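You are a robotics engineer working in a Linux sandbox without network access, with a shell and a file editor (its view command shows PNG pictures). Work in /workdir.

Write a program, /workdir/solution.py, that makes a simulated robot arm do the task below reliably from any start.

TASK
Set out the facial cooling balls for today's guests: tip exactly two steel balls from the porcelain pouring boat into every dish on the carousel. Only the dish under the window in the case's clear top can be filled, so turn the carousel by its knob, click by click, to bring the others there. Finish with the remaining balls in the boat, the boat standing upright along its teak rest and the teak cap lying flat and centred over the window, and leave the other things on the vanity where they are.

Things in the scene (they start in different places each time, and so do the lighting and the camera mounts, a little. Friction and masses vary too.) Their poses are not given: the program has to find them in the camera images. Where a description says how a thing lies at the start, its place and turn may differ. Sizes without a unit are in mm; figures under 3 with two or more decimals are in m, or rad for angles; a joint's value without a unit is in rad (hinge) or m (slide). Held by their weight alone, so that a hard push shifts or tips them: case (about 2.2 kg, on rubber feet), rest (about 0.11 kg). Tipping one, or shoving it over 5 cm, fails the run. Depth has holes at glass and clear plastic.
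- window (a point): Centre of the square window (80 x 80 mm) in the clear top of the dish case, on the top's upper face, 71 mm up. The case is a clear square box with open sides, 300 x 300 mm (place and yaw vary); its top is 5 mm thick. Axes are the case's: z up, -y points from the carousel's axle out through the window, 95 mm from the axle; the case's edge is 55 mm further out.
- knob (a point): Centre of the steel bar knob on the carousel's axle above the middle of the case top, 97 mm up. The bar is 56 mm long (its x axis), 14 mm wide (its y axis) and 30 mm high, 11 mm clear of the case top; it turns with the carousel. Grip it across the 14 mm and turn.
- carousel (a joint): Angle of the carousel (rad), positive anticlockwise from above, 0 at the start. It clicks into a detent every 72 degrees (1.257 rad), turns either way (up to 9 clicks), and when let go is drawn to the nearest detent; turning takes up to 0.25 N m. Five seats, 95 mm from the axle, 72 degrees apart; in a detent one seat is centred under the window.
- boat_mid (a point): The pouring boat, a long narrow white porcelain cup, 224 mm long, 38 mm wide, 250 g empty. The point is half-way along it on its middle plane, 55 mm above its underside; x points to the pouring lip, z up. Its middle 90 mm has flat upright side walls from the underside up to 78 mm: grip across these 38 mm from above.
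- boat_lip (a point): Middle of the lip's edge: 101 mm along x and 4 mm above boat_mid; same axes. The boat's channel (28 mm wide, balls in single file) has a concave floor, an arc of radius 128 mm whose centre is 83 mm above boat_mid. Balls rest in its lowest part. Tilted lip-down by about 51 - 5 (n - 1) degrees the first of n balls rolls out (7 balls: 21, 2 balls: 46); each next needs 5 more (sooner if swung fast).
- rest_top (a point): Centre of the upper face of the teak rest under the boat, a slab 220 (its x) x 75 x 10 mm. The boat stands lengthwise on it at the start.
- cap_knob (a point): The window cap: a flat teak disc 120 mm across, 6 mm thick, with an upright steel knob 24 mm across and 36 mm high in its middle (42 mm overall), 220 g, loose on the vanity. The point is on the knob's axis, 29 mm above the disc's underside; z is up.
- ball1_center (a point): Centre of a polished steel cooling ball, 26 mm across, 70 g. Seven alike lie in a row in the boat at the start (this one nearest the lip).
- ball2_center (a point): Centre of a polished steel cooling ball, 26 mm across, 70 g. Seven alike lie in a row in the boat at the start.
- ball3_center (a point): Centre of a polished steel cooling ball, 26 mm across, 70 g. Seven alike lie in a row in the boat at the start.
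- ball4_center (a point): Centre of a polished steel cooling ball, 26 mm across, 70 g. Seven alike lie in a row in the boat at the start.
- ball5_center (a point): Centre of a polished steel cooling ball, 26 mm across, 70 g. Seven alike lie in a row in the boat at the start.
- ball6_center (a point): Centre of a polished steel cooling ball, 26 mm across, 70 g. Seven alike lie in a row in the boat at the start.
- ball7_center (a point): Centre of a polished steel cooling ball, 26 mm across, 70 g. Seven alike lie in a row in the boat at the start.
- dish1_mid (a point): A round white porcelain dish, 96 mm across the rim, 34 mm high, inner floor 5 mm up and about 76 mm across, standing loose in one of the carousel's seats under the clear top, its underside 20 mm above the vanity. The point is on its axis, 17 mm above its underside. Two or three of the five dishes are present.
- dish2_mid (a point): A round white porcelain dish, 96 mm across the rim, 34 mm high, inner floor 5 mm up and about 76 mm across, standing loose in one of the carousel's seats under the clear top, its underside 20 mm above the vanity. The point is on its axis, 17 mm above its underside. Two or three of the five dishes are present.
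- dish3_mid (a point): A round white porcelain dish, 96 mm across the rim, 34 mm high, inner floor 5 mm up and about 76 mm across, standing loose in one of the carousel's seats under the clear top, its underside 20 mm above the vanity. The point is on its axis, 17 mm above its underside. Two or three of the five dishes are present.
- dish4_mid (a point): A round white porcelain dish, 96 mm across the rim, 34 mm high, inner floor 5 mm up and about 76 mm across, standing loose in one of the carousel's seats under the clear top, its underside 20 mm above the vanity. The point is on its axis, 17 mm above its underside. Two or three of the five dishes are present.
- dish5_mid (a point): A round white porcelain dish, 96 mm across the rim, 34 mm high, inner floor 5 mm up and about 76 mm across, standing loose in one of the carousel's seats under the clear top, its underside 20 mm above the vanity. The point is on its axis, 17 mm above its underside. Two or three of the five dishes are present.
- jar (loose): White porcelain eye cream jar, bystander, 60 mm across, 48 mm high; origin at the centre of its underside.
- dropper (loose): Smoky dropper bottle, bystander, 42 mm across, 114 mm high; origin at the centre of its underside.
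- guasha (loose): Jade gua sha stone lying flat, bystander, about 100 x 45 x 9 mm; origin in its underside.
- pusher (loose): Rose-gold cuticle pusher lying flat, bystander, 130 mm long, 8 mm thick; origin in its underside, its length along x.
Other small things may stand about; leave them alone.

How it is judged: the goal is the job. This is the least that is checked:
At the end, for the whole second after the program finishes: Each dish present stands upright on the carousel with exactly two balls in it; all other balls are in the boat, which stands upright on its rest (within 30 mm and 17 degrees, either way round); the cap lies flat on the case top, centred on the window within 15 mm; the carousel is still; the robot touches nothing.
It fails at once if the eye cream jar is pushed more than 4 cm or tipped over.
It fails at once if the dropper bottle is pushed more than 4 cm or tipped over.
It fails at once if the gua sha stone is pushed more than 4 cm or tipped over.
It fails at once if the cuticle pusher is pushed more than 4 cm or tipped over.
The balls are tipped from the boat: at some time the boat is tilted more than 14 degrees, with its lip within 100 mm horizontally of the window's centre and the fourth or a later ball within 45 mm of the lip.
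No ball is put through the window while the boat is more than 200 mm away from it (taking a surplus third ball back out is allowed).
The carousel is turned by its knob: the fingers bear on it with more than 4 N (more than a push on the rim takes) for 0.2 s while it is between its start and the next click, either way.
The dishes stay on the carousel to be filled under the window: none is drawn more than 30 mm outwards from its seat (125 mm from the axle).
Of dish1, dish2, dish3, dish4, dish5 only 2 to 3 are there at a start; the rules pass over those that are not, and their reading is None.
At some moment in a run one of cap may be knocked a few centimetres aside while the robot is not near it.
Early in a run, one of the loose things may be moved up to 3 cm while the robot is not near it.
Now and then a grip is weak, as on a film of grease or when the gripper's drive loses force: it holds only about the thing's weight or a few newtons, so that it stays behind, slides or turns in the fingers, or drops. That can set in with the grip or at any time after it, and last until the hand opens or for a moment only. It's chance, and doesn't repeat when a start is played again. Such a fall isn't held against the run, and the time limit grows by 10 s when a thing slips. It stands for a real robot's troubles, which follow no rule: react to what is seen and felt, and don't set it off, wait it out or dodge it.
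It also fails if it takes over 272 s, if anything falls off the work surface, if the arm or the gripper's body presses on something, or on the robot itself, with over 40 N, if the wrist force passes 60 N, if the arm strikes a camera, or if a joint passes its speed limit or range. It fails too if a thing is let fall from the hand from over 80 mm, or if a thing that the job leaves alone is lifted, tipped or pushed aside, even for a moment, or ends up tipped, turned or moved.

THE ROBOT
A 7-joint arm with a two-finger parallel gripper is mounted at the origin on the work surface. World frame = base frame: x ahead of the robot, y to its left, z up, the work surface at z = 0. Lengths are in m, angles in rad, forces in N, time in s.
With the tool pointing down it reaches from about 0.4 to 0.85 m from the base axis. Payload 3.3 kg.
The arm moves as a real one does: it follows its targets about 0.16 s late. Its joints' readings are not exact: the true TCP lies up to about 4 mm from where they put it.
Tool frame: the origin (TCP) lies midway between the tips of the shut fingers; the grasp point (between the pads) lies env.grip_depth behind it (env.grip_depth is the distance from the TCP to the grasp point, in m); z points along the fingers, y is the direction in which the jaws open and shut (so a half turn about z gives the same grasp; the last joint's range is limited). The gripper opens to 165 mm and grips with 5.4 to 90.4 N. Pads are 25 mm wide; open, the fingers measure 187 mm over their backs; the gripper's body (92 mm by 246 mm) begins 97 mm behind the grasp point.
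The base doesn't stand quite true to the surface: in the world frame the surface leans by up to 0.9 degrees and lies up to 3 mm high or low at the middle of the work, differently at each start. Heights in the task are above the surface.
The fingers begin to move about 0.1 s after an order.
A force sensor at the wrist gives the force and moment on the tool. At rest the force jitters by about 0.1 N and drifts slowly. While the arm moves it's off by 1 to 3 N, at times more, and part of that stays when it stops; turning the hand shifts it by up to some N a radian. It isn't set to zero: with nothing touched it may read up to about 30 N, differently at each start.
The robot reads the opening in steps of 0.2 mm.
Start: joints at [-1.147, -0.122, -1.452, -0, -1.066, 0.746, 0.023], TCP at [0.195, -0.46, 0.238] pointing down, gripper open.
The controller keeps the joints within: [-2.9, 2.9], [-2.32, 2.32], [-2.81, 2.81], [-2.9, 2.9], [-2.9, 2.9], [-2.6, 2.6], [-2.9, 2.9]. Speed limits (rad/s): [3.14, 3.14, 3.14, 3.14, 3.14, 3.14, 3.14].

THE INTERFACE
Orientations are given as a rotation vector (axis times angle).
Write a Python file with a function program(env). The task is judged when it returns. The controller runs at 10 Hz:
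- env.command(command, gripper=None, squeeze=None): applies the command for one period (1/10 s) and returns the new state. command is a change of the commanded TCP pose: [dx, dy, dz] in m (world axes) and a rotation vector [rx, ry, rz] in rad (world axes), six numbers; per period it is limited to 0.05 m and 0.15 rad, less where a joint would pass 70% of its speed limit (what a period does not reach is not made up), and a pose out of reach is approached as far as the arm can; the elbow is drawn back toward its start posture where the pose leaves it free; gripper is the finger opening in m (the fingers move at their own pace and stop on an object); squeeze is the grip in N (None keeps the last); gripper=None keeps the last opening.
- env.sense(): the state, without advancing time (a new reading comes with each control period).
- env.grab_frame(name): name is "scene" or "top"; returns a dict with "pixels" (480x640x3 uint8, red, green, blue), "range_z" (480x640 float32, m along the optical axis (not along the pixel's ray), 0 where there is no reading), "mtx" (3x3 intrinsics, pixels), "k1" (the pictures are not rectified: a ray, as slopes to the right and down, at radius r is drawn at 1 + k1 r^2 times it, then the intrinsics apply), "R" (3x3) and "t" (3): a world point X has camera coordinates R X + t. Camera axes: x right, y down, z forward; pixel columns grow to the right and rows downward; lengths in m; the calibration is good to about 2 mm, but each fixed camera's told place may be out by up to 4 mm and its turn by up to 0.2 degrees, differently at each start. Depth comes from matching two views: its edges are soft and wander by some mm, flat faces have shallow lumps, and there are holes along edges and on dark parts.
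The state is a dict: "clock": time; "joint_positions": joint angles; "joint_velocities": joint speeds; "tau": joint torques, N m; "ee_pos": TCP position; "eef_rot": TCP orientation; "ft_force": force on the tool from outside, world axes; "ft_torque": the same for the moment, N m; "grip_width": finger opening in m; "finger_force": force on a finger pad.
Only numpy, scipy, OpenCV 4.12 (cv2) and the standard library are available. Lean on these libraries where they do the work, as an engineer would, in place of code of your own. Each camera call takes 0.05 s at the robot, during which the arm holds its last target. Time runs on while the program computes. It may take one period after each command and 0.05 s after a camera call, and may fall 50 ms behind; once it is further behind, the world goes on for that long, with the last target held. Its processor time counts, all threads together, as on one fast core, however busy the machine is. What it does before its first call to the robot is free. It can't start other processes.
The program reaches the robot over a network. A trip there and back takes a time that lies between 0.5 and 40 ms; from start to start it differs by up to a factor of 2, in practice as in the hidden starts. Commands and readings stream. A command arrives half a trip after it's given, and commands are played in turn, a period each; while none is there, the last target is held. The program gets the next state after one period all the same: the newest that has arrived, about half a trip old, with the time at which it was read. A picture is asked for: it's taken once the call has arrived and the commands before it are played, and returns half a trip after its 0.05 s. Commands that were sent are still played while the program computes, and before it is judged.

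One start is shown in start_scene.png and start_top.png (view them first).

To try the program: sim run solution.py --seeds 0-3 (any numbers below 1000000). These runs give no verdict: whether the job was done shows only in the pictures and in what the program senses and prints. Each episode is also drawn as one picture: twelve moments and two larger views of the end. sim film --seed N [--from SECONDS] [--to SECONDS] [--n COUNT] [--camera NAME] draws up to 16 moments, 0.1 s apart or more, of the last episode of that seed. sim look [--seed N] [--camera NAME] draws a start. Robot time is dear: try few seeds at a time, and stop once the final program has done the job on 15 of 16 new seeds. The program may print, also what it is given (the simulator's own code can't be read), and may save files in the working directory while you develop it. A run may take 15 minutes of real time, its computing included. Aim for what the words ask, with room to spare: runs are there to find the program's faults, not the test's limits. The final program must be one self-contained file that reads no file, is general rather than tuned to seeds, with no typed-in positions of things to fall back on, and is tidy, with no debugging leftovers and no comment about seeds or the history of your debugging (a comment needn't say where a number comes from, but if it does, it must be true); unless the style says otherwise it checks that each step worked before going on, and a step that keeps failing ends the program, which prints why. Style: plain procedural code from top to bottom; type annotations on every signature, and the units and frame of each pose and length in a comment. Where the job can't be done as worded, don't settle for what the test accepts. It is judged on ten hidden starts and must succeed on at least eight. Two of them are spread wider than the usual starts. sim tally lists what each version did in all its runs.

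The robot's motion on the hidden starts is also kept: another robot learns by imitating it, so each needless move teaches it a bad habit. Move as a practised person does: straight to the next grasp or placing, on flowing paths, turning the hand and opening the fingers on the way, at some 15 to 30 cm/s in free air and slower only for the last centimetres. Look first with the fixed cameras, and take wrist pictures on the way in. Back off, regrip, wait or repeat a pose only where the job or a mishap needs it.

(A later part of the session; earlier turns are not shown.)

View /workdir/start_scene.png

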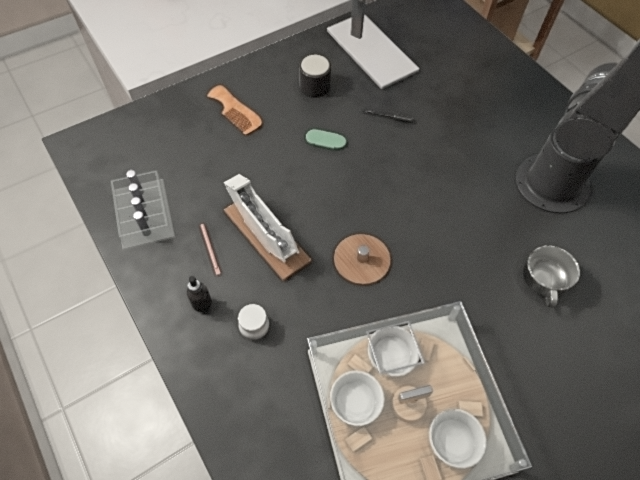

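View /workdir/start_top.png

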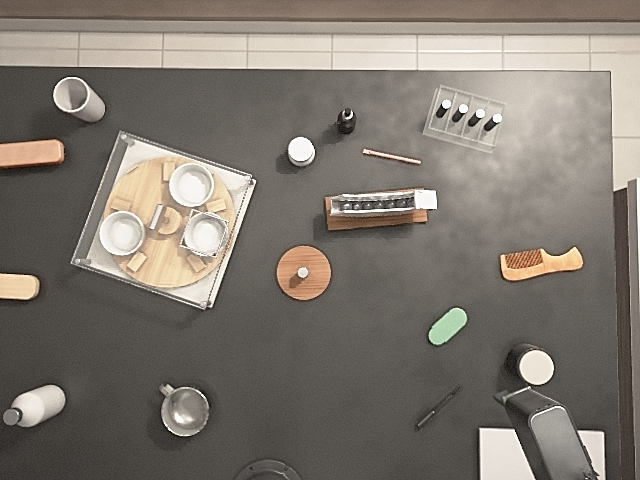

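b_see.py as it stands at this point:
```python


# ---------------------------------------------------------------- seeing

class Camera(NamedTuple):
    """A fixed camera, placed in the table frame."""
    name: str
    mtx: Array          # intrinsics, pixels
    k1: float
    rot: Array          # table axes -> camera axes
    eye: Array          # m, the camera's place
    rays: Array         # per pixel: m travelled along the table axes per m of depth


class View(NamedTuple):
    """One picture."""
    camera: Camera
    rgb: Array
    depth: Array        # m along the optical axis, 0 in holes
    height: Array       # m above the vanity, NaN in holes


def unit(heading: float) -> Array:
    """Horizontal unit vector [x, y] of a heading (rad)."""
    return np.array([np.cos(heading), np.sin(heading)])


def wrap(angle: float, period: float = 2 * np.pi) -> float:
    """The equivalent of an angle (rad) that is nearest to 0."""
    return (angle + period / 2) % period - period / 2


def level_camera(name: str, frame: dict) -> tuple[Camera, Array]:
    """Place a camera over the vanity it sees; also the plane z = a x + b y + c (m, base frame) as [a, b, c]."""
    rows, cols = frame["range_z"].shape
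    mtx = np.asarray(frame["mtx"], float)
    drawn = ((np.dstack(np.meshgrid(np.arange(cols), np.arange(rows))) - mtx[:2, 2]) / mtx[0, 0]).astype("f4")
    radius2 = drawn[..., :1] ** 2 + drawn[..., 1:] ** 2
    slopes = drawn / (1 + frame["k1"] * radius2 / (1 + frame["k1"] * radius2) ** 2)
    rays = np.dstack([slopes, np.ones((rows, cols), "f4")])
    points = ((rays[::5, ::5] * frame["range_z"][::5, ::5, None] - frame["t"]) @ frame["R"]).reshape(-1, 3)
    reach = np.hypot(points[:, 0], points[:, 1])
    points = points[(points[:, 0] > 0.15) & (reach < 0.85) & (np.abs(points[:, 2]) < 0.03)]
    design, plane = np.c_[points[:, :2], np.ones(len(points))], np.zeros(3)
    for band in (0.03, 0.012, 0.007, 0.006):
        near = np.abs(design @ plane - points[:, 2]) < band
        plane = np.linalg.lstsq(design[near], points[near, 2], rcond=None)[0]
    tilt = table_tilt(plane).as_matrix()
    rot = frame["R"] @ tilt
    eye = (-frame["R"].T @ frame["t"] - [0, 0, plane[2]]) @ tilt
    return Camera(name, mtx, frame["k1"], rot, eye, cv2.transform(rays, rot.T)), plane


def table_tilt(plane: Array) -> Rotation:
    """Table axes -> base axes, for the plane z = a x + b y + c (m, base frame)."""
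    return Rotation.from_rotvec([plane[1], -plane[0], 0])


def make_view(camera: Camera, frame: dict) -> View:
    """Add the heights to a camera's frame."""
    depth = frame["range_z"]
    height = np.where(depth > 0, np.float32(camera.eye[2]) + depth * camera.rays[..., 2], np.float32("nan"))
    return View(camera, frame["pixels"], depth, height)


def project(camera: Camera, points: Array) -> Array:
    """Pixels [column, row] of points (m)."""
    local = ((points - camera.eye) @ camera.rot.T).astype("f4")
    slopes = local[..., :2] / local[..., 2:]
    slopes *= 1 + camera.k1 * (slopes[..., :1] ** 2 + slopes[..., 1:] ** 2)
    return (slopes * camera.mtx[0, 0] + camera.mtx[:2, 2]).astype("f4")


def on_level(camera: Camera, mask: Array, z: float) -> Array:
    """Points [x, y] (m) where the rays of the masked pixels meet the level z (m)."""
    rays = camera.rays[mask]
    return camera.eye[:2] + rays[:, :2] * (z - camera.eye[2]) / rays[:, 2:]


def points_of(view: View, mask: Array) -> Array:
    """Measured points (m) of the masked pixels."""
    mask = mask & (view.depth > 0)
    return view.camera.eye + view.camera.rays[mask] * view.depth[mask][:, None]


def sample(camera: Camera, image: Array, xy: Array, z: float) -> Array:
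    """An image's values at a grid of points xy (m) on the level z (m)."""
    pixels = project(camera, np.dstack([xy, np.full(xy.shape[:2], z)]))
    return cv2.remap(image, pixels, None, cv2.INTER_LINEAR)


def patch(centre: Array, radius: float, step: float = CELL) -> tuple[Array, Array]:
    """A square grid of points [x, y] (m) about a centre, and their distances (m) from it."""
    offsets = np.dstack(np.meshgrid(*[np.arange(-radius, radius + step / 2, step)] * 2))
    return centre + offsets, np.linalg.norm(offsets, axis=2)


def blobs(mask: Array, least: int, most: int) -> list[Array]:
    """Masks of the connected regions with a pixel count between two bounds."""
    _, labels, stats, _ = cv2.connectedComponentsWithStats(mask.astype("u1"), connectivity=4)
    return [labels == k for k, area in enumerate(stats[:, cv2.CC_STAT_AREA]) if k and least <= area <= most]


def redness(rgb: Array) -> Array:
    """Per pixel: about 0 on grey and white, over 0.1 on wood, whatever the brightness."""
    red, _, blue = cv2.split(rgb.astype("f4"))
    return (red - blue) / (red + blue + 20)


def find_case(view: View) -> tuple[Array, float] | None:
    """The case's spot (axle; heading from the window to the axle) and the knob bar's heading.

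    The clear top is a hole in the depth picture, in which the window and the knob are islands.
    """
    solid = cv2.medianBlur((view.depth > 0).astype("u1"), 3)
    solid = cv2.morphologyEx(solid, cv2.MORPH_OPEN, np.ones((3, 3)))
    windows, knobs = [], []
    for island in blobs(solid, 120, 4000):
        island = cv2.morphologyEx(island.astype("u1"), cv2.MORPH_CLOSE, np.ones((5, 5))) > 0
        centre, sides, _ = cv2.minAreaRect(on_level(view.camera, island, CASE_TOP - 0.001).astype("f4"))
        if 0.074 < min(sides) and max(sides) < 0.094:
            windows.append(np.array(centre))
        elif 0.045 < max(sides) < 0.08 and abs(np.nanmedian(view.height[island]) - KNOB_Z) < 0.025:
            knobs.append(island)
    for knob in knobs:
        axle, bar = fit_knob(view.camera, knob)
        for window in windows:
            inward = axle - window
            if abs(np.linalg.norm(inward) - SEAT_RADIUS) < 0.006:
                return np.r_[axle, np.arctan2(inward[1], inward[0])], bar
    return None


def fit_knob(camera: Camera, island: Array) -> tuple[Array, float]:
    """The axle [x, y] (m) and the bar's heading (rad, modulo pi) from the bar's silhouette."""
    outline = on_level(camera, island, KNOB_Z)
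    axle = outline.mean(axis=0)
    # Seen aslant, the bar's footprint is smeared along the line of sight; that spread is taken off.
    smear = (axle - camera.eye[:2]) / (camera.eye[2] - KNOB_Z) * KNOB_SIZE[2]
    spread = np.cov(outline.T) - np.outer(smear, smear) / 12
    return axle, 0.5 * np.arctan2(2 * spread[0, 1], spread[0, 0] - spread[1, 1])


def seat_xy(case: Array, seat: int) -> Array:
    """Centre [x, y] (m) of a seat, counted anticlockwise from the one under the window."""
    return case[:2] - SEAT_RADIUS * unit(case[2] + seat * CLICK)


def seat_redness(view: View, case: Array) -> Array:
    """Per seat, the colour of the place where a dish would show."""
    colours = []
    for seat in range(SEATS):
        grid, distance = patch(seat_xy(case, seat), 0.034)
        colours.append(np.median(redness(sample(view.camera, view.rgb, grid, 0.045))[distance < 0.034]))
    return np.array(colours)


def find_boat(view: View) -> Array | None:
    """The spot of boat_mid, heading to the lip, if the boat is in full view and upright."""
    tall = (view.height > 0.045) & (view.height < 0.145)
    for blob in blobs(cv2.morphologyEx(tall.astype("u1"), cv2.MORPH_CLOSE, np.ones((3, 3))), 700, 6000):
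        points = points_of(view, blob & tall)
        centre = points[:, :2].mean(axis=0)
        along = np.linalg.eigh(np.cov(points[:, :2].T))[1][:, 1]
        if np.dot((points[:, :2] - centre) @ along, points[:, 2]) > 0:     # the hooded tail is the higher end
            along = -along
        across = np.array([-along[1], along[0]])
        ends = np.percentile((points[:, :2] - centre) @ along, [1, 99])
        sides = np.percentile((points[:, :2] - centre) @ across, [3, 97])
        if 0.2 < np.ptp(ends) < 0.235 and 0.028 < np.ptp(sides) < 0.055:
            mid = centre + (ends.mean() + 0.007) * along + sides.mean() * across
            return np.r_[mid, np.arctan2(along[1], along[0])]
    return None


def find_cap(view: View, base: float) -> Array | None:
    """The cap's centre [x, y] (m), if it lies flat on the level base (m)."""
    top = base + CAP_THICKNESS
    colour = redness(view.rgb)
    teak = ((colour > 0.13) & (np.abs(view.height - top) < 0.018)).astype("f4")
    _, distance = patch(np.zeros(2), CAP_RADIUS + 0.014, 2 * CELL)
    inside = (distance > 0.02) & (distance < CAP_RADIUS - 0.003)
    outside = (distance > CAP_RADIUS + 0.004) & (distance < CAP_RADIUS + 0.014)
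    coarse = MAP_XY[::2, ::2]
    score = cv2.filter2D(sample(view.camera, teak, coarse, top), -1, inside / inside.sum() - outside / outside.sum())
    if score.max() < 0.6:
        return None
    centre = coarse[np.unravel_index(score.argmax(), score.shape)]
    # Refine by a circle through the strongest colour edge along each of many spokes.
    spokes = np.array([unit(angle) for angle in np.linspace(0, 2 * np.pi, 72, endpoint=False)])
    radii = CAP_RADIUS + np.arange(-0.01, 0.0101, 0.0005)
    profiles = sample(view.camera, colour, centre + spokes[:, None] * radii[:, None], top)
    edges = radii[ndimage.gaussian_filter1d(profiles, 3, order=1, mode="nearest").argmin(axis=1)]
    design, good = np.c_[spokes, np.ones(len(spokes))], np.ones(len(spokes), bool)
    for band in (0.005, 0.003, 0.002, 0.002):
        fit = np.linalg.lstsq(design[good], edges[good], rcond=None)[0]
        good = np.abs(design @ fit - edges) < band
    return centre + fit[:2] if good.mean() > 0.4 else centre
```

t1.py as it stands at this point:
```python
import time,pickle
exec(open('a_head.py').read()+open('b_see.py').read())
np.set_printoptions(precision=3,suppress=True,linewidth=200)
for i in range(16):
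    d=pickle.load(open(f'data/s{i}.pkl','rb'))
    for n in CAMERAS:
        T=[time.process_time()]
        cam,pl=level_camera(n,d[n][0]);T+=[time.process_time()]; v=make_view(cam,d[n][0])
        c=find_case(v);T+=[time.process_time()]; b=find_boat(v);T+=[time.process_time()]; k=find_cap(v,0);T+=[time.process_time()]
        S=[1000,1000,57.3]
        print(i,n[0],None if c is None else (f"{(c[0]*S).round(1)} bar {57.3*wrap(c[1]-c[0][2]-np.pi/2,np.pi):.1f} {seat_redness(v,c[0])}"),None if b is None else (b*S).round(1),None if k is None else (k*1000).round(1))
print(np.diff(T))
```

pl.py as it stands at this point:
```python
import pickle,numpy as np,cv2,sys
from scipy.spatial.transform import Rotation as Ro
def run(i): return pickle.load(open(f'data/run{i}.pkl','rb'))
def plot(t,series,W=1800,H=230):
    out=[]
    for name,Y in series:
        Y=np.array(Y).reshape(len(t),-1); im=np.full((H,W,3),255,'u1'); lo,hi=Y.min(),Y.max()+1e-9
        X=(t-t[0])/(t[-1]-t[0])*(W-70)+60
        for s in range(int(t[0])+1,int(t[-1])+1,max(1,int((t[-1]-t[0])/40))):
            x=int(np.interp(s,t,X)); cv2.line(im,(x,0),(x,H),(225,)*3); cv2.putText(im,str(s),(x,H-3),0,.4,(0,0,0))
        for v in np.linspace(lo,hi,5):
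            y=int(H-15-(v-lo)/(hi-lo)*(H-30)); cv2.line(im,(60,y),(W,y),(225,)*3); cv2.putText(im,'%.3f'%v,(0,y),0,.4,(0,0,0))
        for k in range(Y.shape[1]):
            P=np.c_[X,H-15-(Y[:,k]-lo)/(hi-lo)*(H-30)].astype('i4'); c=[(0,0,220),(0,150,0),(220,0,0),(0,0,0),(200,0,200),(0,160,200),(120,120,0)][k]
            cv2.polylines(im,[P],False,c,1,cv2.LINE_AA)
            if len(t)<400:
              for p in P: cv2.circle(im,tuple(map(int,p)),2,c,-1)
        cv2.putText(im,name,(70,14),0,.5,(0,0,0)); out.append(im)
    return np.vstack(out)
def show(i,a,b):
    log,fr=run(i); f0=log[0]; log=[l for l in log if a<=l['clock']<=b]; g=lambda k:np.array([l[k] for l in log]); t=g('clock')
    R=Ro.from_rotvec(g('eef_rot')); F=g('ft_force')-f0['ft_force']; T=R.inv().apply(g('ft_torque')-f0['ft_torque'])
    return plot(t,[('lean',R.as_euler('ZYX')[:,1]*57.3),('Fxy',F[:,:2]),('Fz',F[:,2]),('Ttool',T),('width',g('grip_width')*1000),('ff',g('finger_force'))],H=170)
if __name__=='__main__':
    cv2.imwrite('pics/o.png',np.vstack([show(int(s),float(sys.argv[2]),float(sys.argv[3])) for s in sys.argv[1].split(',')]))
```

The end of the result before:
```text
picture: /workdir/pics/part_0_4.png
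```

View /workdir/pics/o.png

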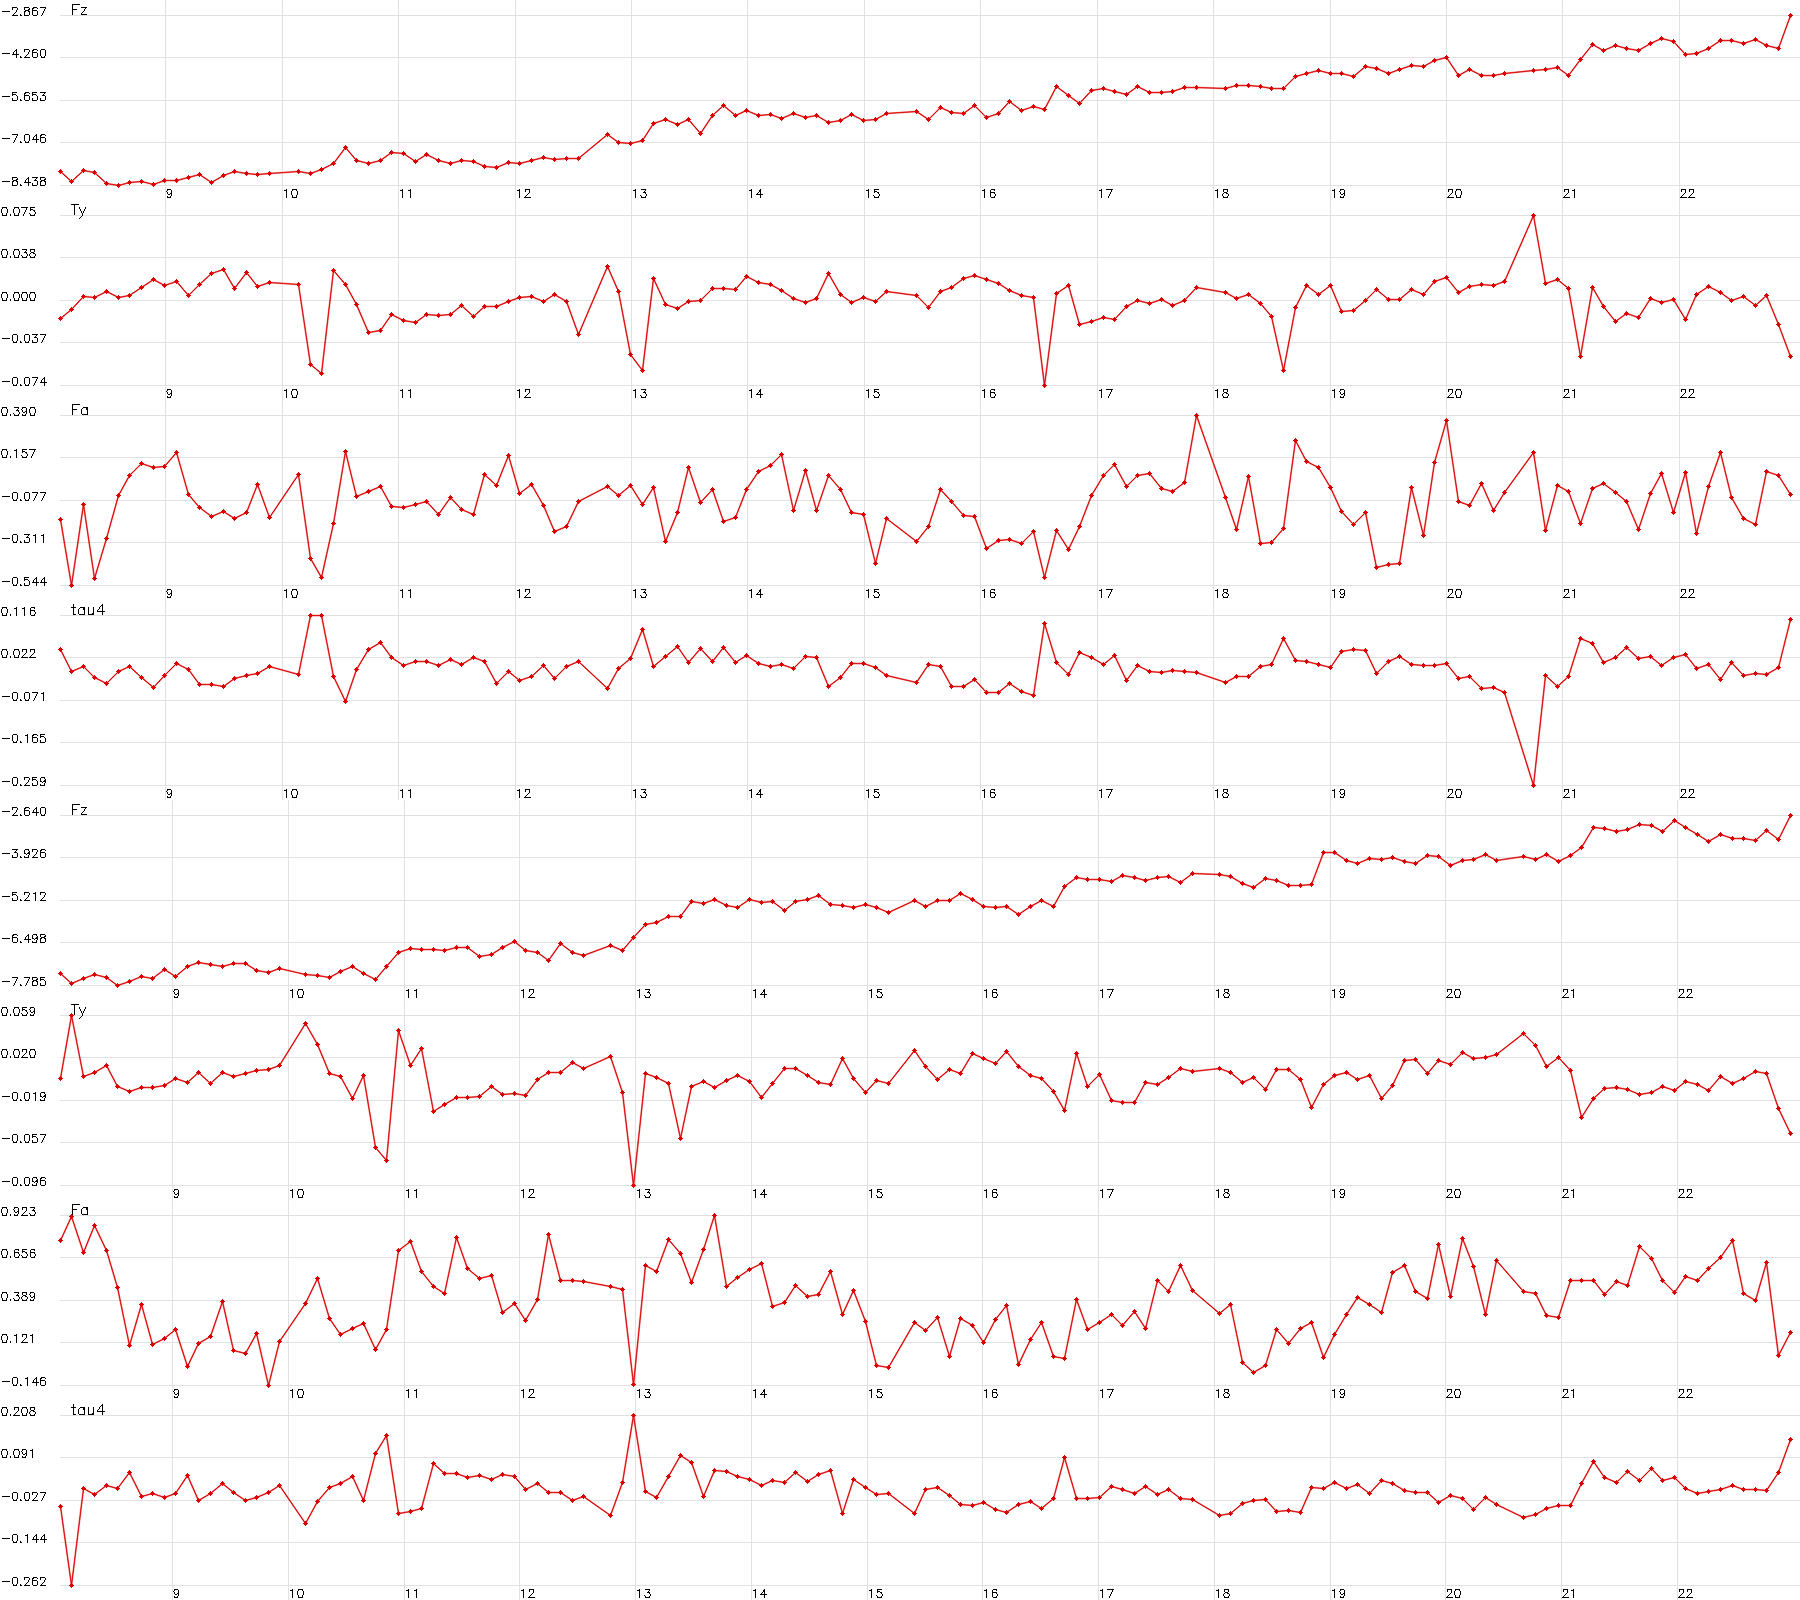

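```bash
cd /workdir; python3 - <<'E'
s=open('b_see.py').read()
s=s.replace('''    height: Array       # m above the vanity, NaN in holes
''','''    height: Array       # m above the vanity, NaN in holes
    redness: Array      # about 0 on grey and white, over 0.1 on wood, whatever the light
''')
s=s.replace('''    """Add the heights to a camera's frame."""''','''    """Add heights and white-balanced colour to a camera's frame."""''')
s=s.replace('''    return View(camera, frame["pixels"], depth, height)''','''    red, _, blue = cv2.split(frame["pixels"].astype("f4"))
    redness = (red - blue) / (red + blue + 20)
    grey = np.median(redness[::8, ::8][np.abs(height[::8, ::8]) < 0.006])
    return View(camera, frame["pixels"], depth, height, redness - grey)''')
a=s.index('def redness'); b=s.index('def find_case'); s=s[:a]+s[b:]
s=s.replace('redness(sample(view.camera, view.rgb, grid, 0.045))','sample(view.camera, view.redness, grid, 0.045)')
s=s.replace('''    colour = redness(view.rgb)
    teak = ((colour > 0.13)''','''    teak = ((view.redness > TEAK)''').replace('sample(view.camera, colour,','sample(view.camera, view.redness,')
s+='''

def find_rest(view: View) -> Array | None:
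    """The rest's spot (heading modulo pi), if its whole outline shows."""
    for blob in blobs((view.redness > TEAK) & (np.abs(view.height - REST_TOP) < 0.025), 1500, 9000):
        outline = on_level(view.camera, blob, REST_TOP - 0.002).astype("f4")
        centre, sides, angle = cv2.minAreaRect(outline)
        if 0.214 < max(sides) < 0.236 and 0.07 < min(sides) < 0.089:
            return np.r_[centre, np.radians(angle + 90 * (sides[1] > sides[0]))]
    return None


def ball_map(view: View, dish: Array) -> tuple[Array, Array]:
    """A grid of points [x, y] (m) over a dish centred at dish, and how dark a ball-sized patch is at each."""
    grid, distance = patch(dish, 0.05, 0.001)
    grey = sample(view.camera, cv2.cvtColor(view.rgb, cv2.COLOR_RGB2GRAY), grid, BALL_Z)
    white = np.percentile(grey[distance < 0.04], 85)
    disc = lambda size: cv2.getStructuringElement(cv2.MORPH_ELLIPSE, (size, size))
    grey = cv2.morphologyEx(grey, cv2.MORPH_OPEN, disc(11))         # takes out the highlights
    dark = 1 - grey / white
    return grid, cv2.filter2D(dark, -1, disc(19) / disc(19).sum()) * (distance < 0.03)


def find_balls(view: View, dish: Array) -> list[Array]:
    """Centres [x, y] (m) of the balls in the dish centred at dish (m)."""
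    grid, dark = ball_map(view, dish)
    balls = []
    while dark.max() > 0.3:
        balls.append(grid[np.unravel_index(dark.argmax(), dark.shape)])
        dark[np.linalg.norm(grid - balls[-1], axis=2) < 0.021] = 0
    return balls
'''
open('b_see.py','w').write(s)
s=open('a_head.py').read()
s+='''BALL_Z = 0.038                  # m above the vanity, centre of a ball in a dish
TEAK = 0.1                      # least redness of teak
'''
open('a_head.py','w').write(s)
E
cat > t2.py <<'E'
import pickle
exec(open('a_head.py').read()+open('b_see.py').read())
np.set_printoptions(precision=3,suppress=True,linewidth=200)
for i in range(16):
    d=pickle.load(open(f'data/s{i}.pkl','rb')); o=[]
    for n in CAMERAS:
        cam,pl=level_camera(n,d[n][0]); v=make_view(cam,d[n][0]); c=find_case(v); k=find_cap(v,0)
        o+=[seat_redness(v,c[0]), k, None if k is None else np.median(sample(cam,v.redness,patch(k,.04)[0],.006)).round(2)]
    print(i,*o)
rows=[]
for i in (3,4):
    log,fr=pickle.load(open(f'data/run{i}.pkl','rb')); cam=level_camera('scene',fr[1][2])[0]; c=find_case(make_view(cam,fr[1][2]))[0]; a=[];b=[]
    for t,n,f in [x for x in fr if x[1]=='scene'][:7]:
        v=make_view(cam,f); g,dk=ball_map(v,seat_xy(c,0)); print(t,len(find_balls(v,seat_xy(c,0))),dk.max(),find_rest(v))
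        a.append(sample(cam,v.rgb,g,BALL_Z)[...,::-1]); b.append(cv2.applyColorMap(np.clip(dk*400,0,255).astype('u1'),cv2.COLORMAP_TURBO))
    rows+=[np.hstack(a),np.hstack(b)]
cv2.imwrite('pics/o.png',cv2.resize(np.vstack(rows),None,fx=2.5,fy=2.5))
E
python3 t2.py
```

View /workdir/pics/o.png

```text
0 [ 0.102  0.049 -0.035 -0.038  0.023] [ 0.457 -0.267] 0.2 [0.128 0.09  0.007 0.007 0.091] [ 0.447 -0.27 ] 0.17
1 [ 0.124 -0.026  0.084 -0.039  0.05 ] [ 0.404 -0.137] 0.2 [0.132 0.004 0.108 0.004 0.098] [ 0.408 -0.141] 0.19
2 [ 0.142 -0.038 -0.046  0.055  0.064] [ 0.432 -0.29 ] 0.21 [ 0.138 -0.006 -0.006  0.104  0.105] [ 0.426 -0.285] 0.19
3 [-0.01   0.039 -0.029  0.054 -0.016] [ 0.513 -0.181] 0.18 [0.012 0.099 0.007 0.102 0.008] [ 0.513 -0.179] 0.17
4 [-0.019 -0.033  0.073 -0.021  0.071] [ 0.443 -0.297] 0.14 [-0.    -0.003  0.083 -0.003  0.076] [ 0.446 -0.294] 0.16
5 [ 0.082 -0.029  0.056 -0.035  0.039] [ 0.437 -0.333] 0.19 [ 0.107 -0.002  0.085 -0.002  0.089] [ 0.44  -0.335] 0.17
6 [ 0.01   0.08   0.093 -0.03  -0.02 ] [ 0.463 -0.072] 0.2 [0.009 0.087 0.096 0.004 0.004] [ 0.468 -0.07 ] 0.17
7 [-0.014 -0.025  0.051  0.072 -0.016] [ 0.433 -0.174] 0.19 [0.006 0.003 0.099 0.101 0.003] [ 0.431 -0.171] 0.17
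8 [-0.    -0.001  0.12   0.124 -0.003] [ 0.441 -0.204] 0.18 [-0.002 -0.002  0.096  0.097 -0.003] [ 0.447 -0.201] 0.11
9 [ 0.136 -0.044  0.094 -0.053 -0.051] [ 0.464 -0.136] 0.19 [ 0.132 -0.005  0.105 -0.006 -0.006] [ 0.457 -0.134] 0.17
10 [ 0.108  0.084 -0.037 -0.041 -0.042] [ 0.428 -0.078] 0.19 [ 0.129  0.103 -0.004 -0.004 -0.004] [ 0.428 -0.077] 0.17
11 [ 0.087 -0.03  -0.023  0.08  -0.039] [ 0.494 -0.129] 0.2 [ 0.119 -0.004 -0.004  0.101 -0.005] [ 0.497 -0.129] 0.17
12 [-0.009  0.118 -0.015  0.116 -0.011] [ 0.379 -0.23 ] 0.21 [-0.002  0.098 -0.003  0.101 -0.003] [ 0.382 -0.23 ] 0.18
13 [-0.031 -0.035  0.076 -0.047  0.045] [ 0.441 -0.117] 0.18 [-0.002 -0.003  0.108 -0.003  0.102] [ 0.437 -0.117] 0.17
14 [-0.029  0.086 -0.038  0.098  0.1  ] [ 0.36  -0.289] 0.19 [-0.004  0.088 -0.005  0.089  0.09 ] [ 0.363 -0.286] 0.16
15 [ 0.143 -0.022 -0.013  0.112  0.102] [ 0.441 -0.193] 0.18 [0.135 0.007 0.007 0.097 0.095] [ 0.441 -0.193] 0.18
0.1417 0 0.24284265919953651 [ 0.646 -0.228  1.327]
9.9667 0 0.2708984439253873 [ 0.646 -0.228  1.328]
12.6167 1 0.3277600069162272 [ 0.646 -0.228  1.326]
15.275 3 0.4538368981556309 [ 0.646 -0.228  1.327]
17.925 3 0.43140568156968767 [ 0.646 -0.228  1.325]
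20.575 5 0.44317578332448215 [ 0.646 -0.228  1.324]
27.4333 6 0.4658054869057756 None
0.125 1 0.3120720015652514 [ 0.592 -0.328  1.59 ]
9.9833 3 0.40746891098824367 [ 0.591 -0.328  1.588]
12.6167 4 0.47207941153207306 [ 0.591 -0.328  1.587]
15.25 5 0.4936241030517852 [ 0.592 -0.329  1.582]
17.875 6 0.45179985684268853 [ 0.591 -0.328  1.58 ]
20.5083 5 0.4446724279438033 [ 0.591 -0.328  1.585]
27.7333 5 0.45140056354035957 None
```

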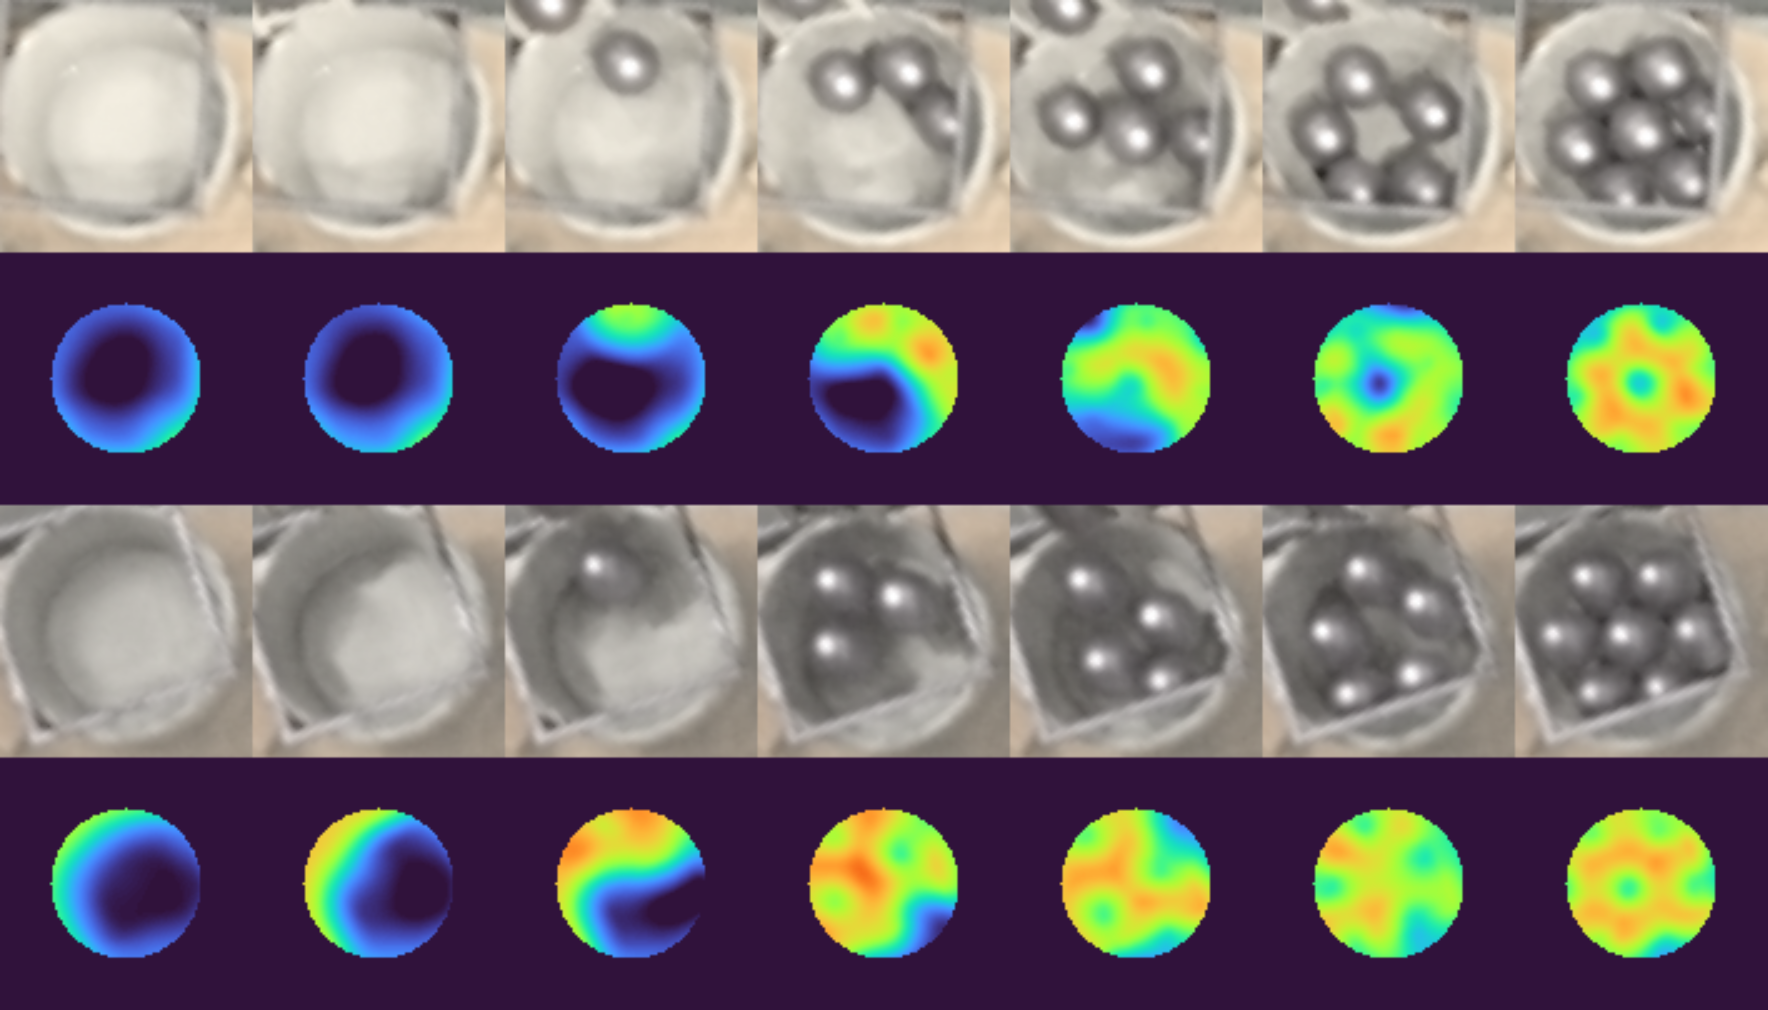

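```bash
cd /workdir; cat > t3.py <<'E'
import pickle
exec(open('a_head.py').read()+open('b_see.py').read())
rows=[]
for i in (3,4):
    log,fr=pickle.load(open(f'data/run{i}.pkl','rb')); cam=level_camera('scene',fr[1][2])[0]; c=find_case(make_view(cam,fr[1][2]))[0]; a=[];b=[];e=[]
    for t,n,f in [x for x in fr if x[1]=='scene'][:7]:
        v=make_view(cam,f); g,dist=patch(seat_xy(c,0),.05,.001)
        a.append(sample(cam,v.rgb,g,BALL_Z)[...,::-1]); H=sample(cam,v.height,g,BALL_Z)
        b.append(cv2.applyColorMap(np.clip((np.nan_to_num(H)-.015)*255/.05,0,255).astype('u1'),cv2.COLORMAP_TURBO))
        gr=cv2.GaussianBlur(sample(cam,cv2.cvtColor(v.rgb,cv2.COLOR_RGB2GRAY),g,BALL_Z).astype('f4'),(0,0),1.3)
        ring=np.array([np.roll(gr,np.round(8*unit(x)).astype(int),(0,1)) for x in np.arange(16)*np.pi/8])
        sc=(gr-np.sort(ring,0)[-3])/gr
        e.append(cv2.applyColorMap(np.clip(sc*500,0,255).astype('u1'),cv2.COLORMAP_TURBO))
    rows+=[np.hstack(a),np.hstack(b),np.hstack(e)]
cv2.imwrite('pics/o.png',cv2.resize(np.vstack(rows),None,fx=2.2,fy=2.2))
E
python3 t3.py
```

View /workdir/pics/o.png

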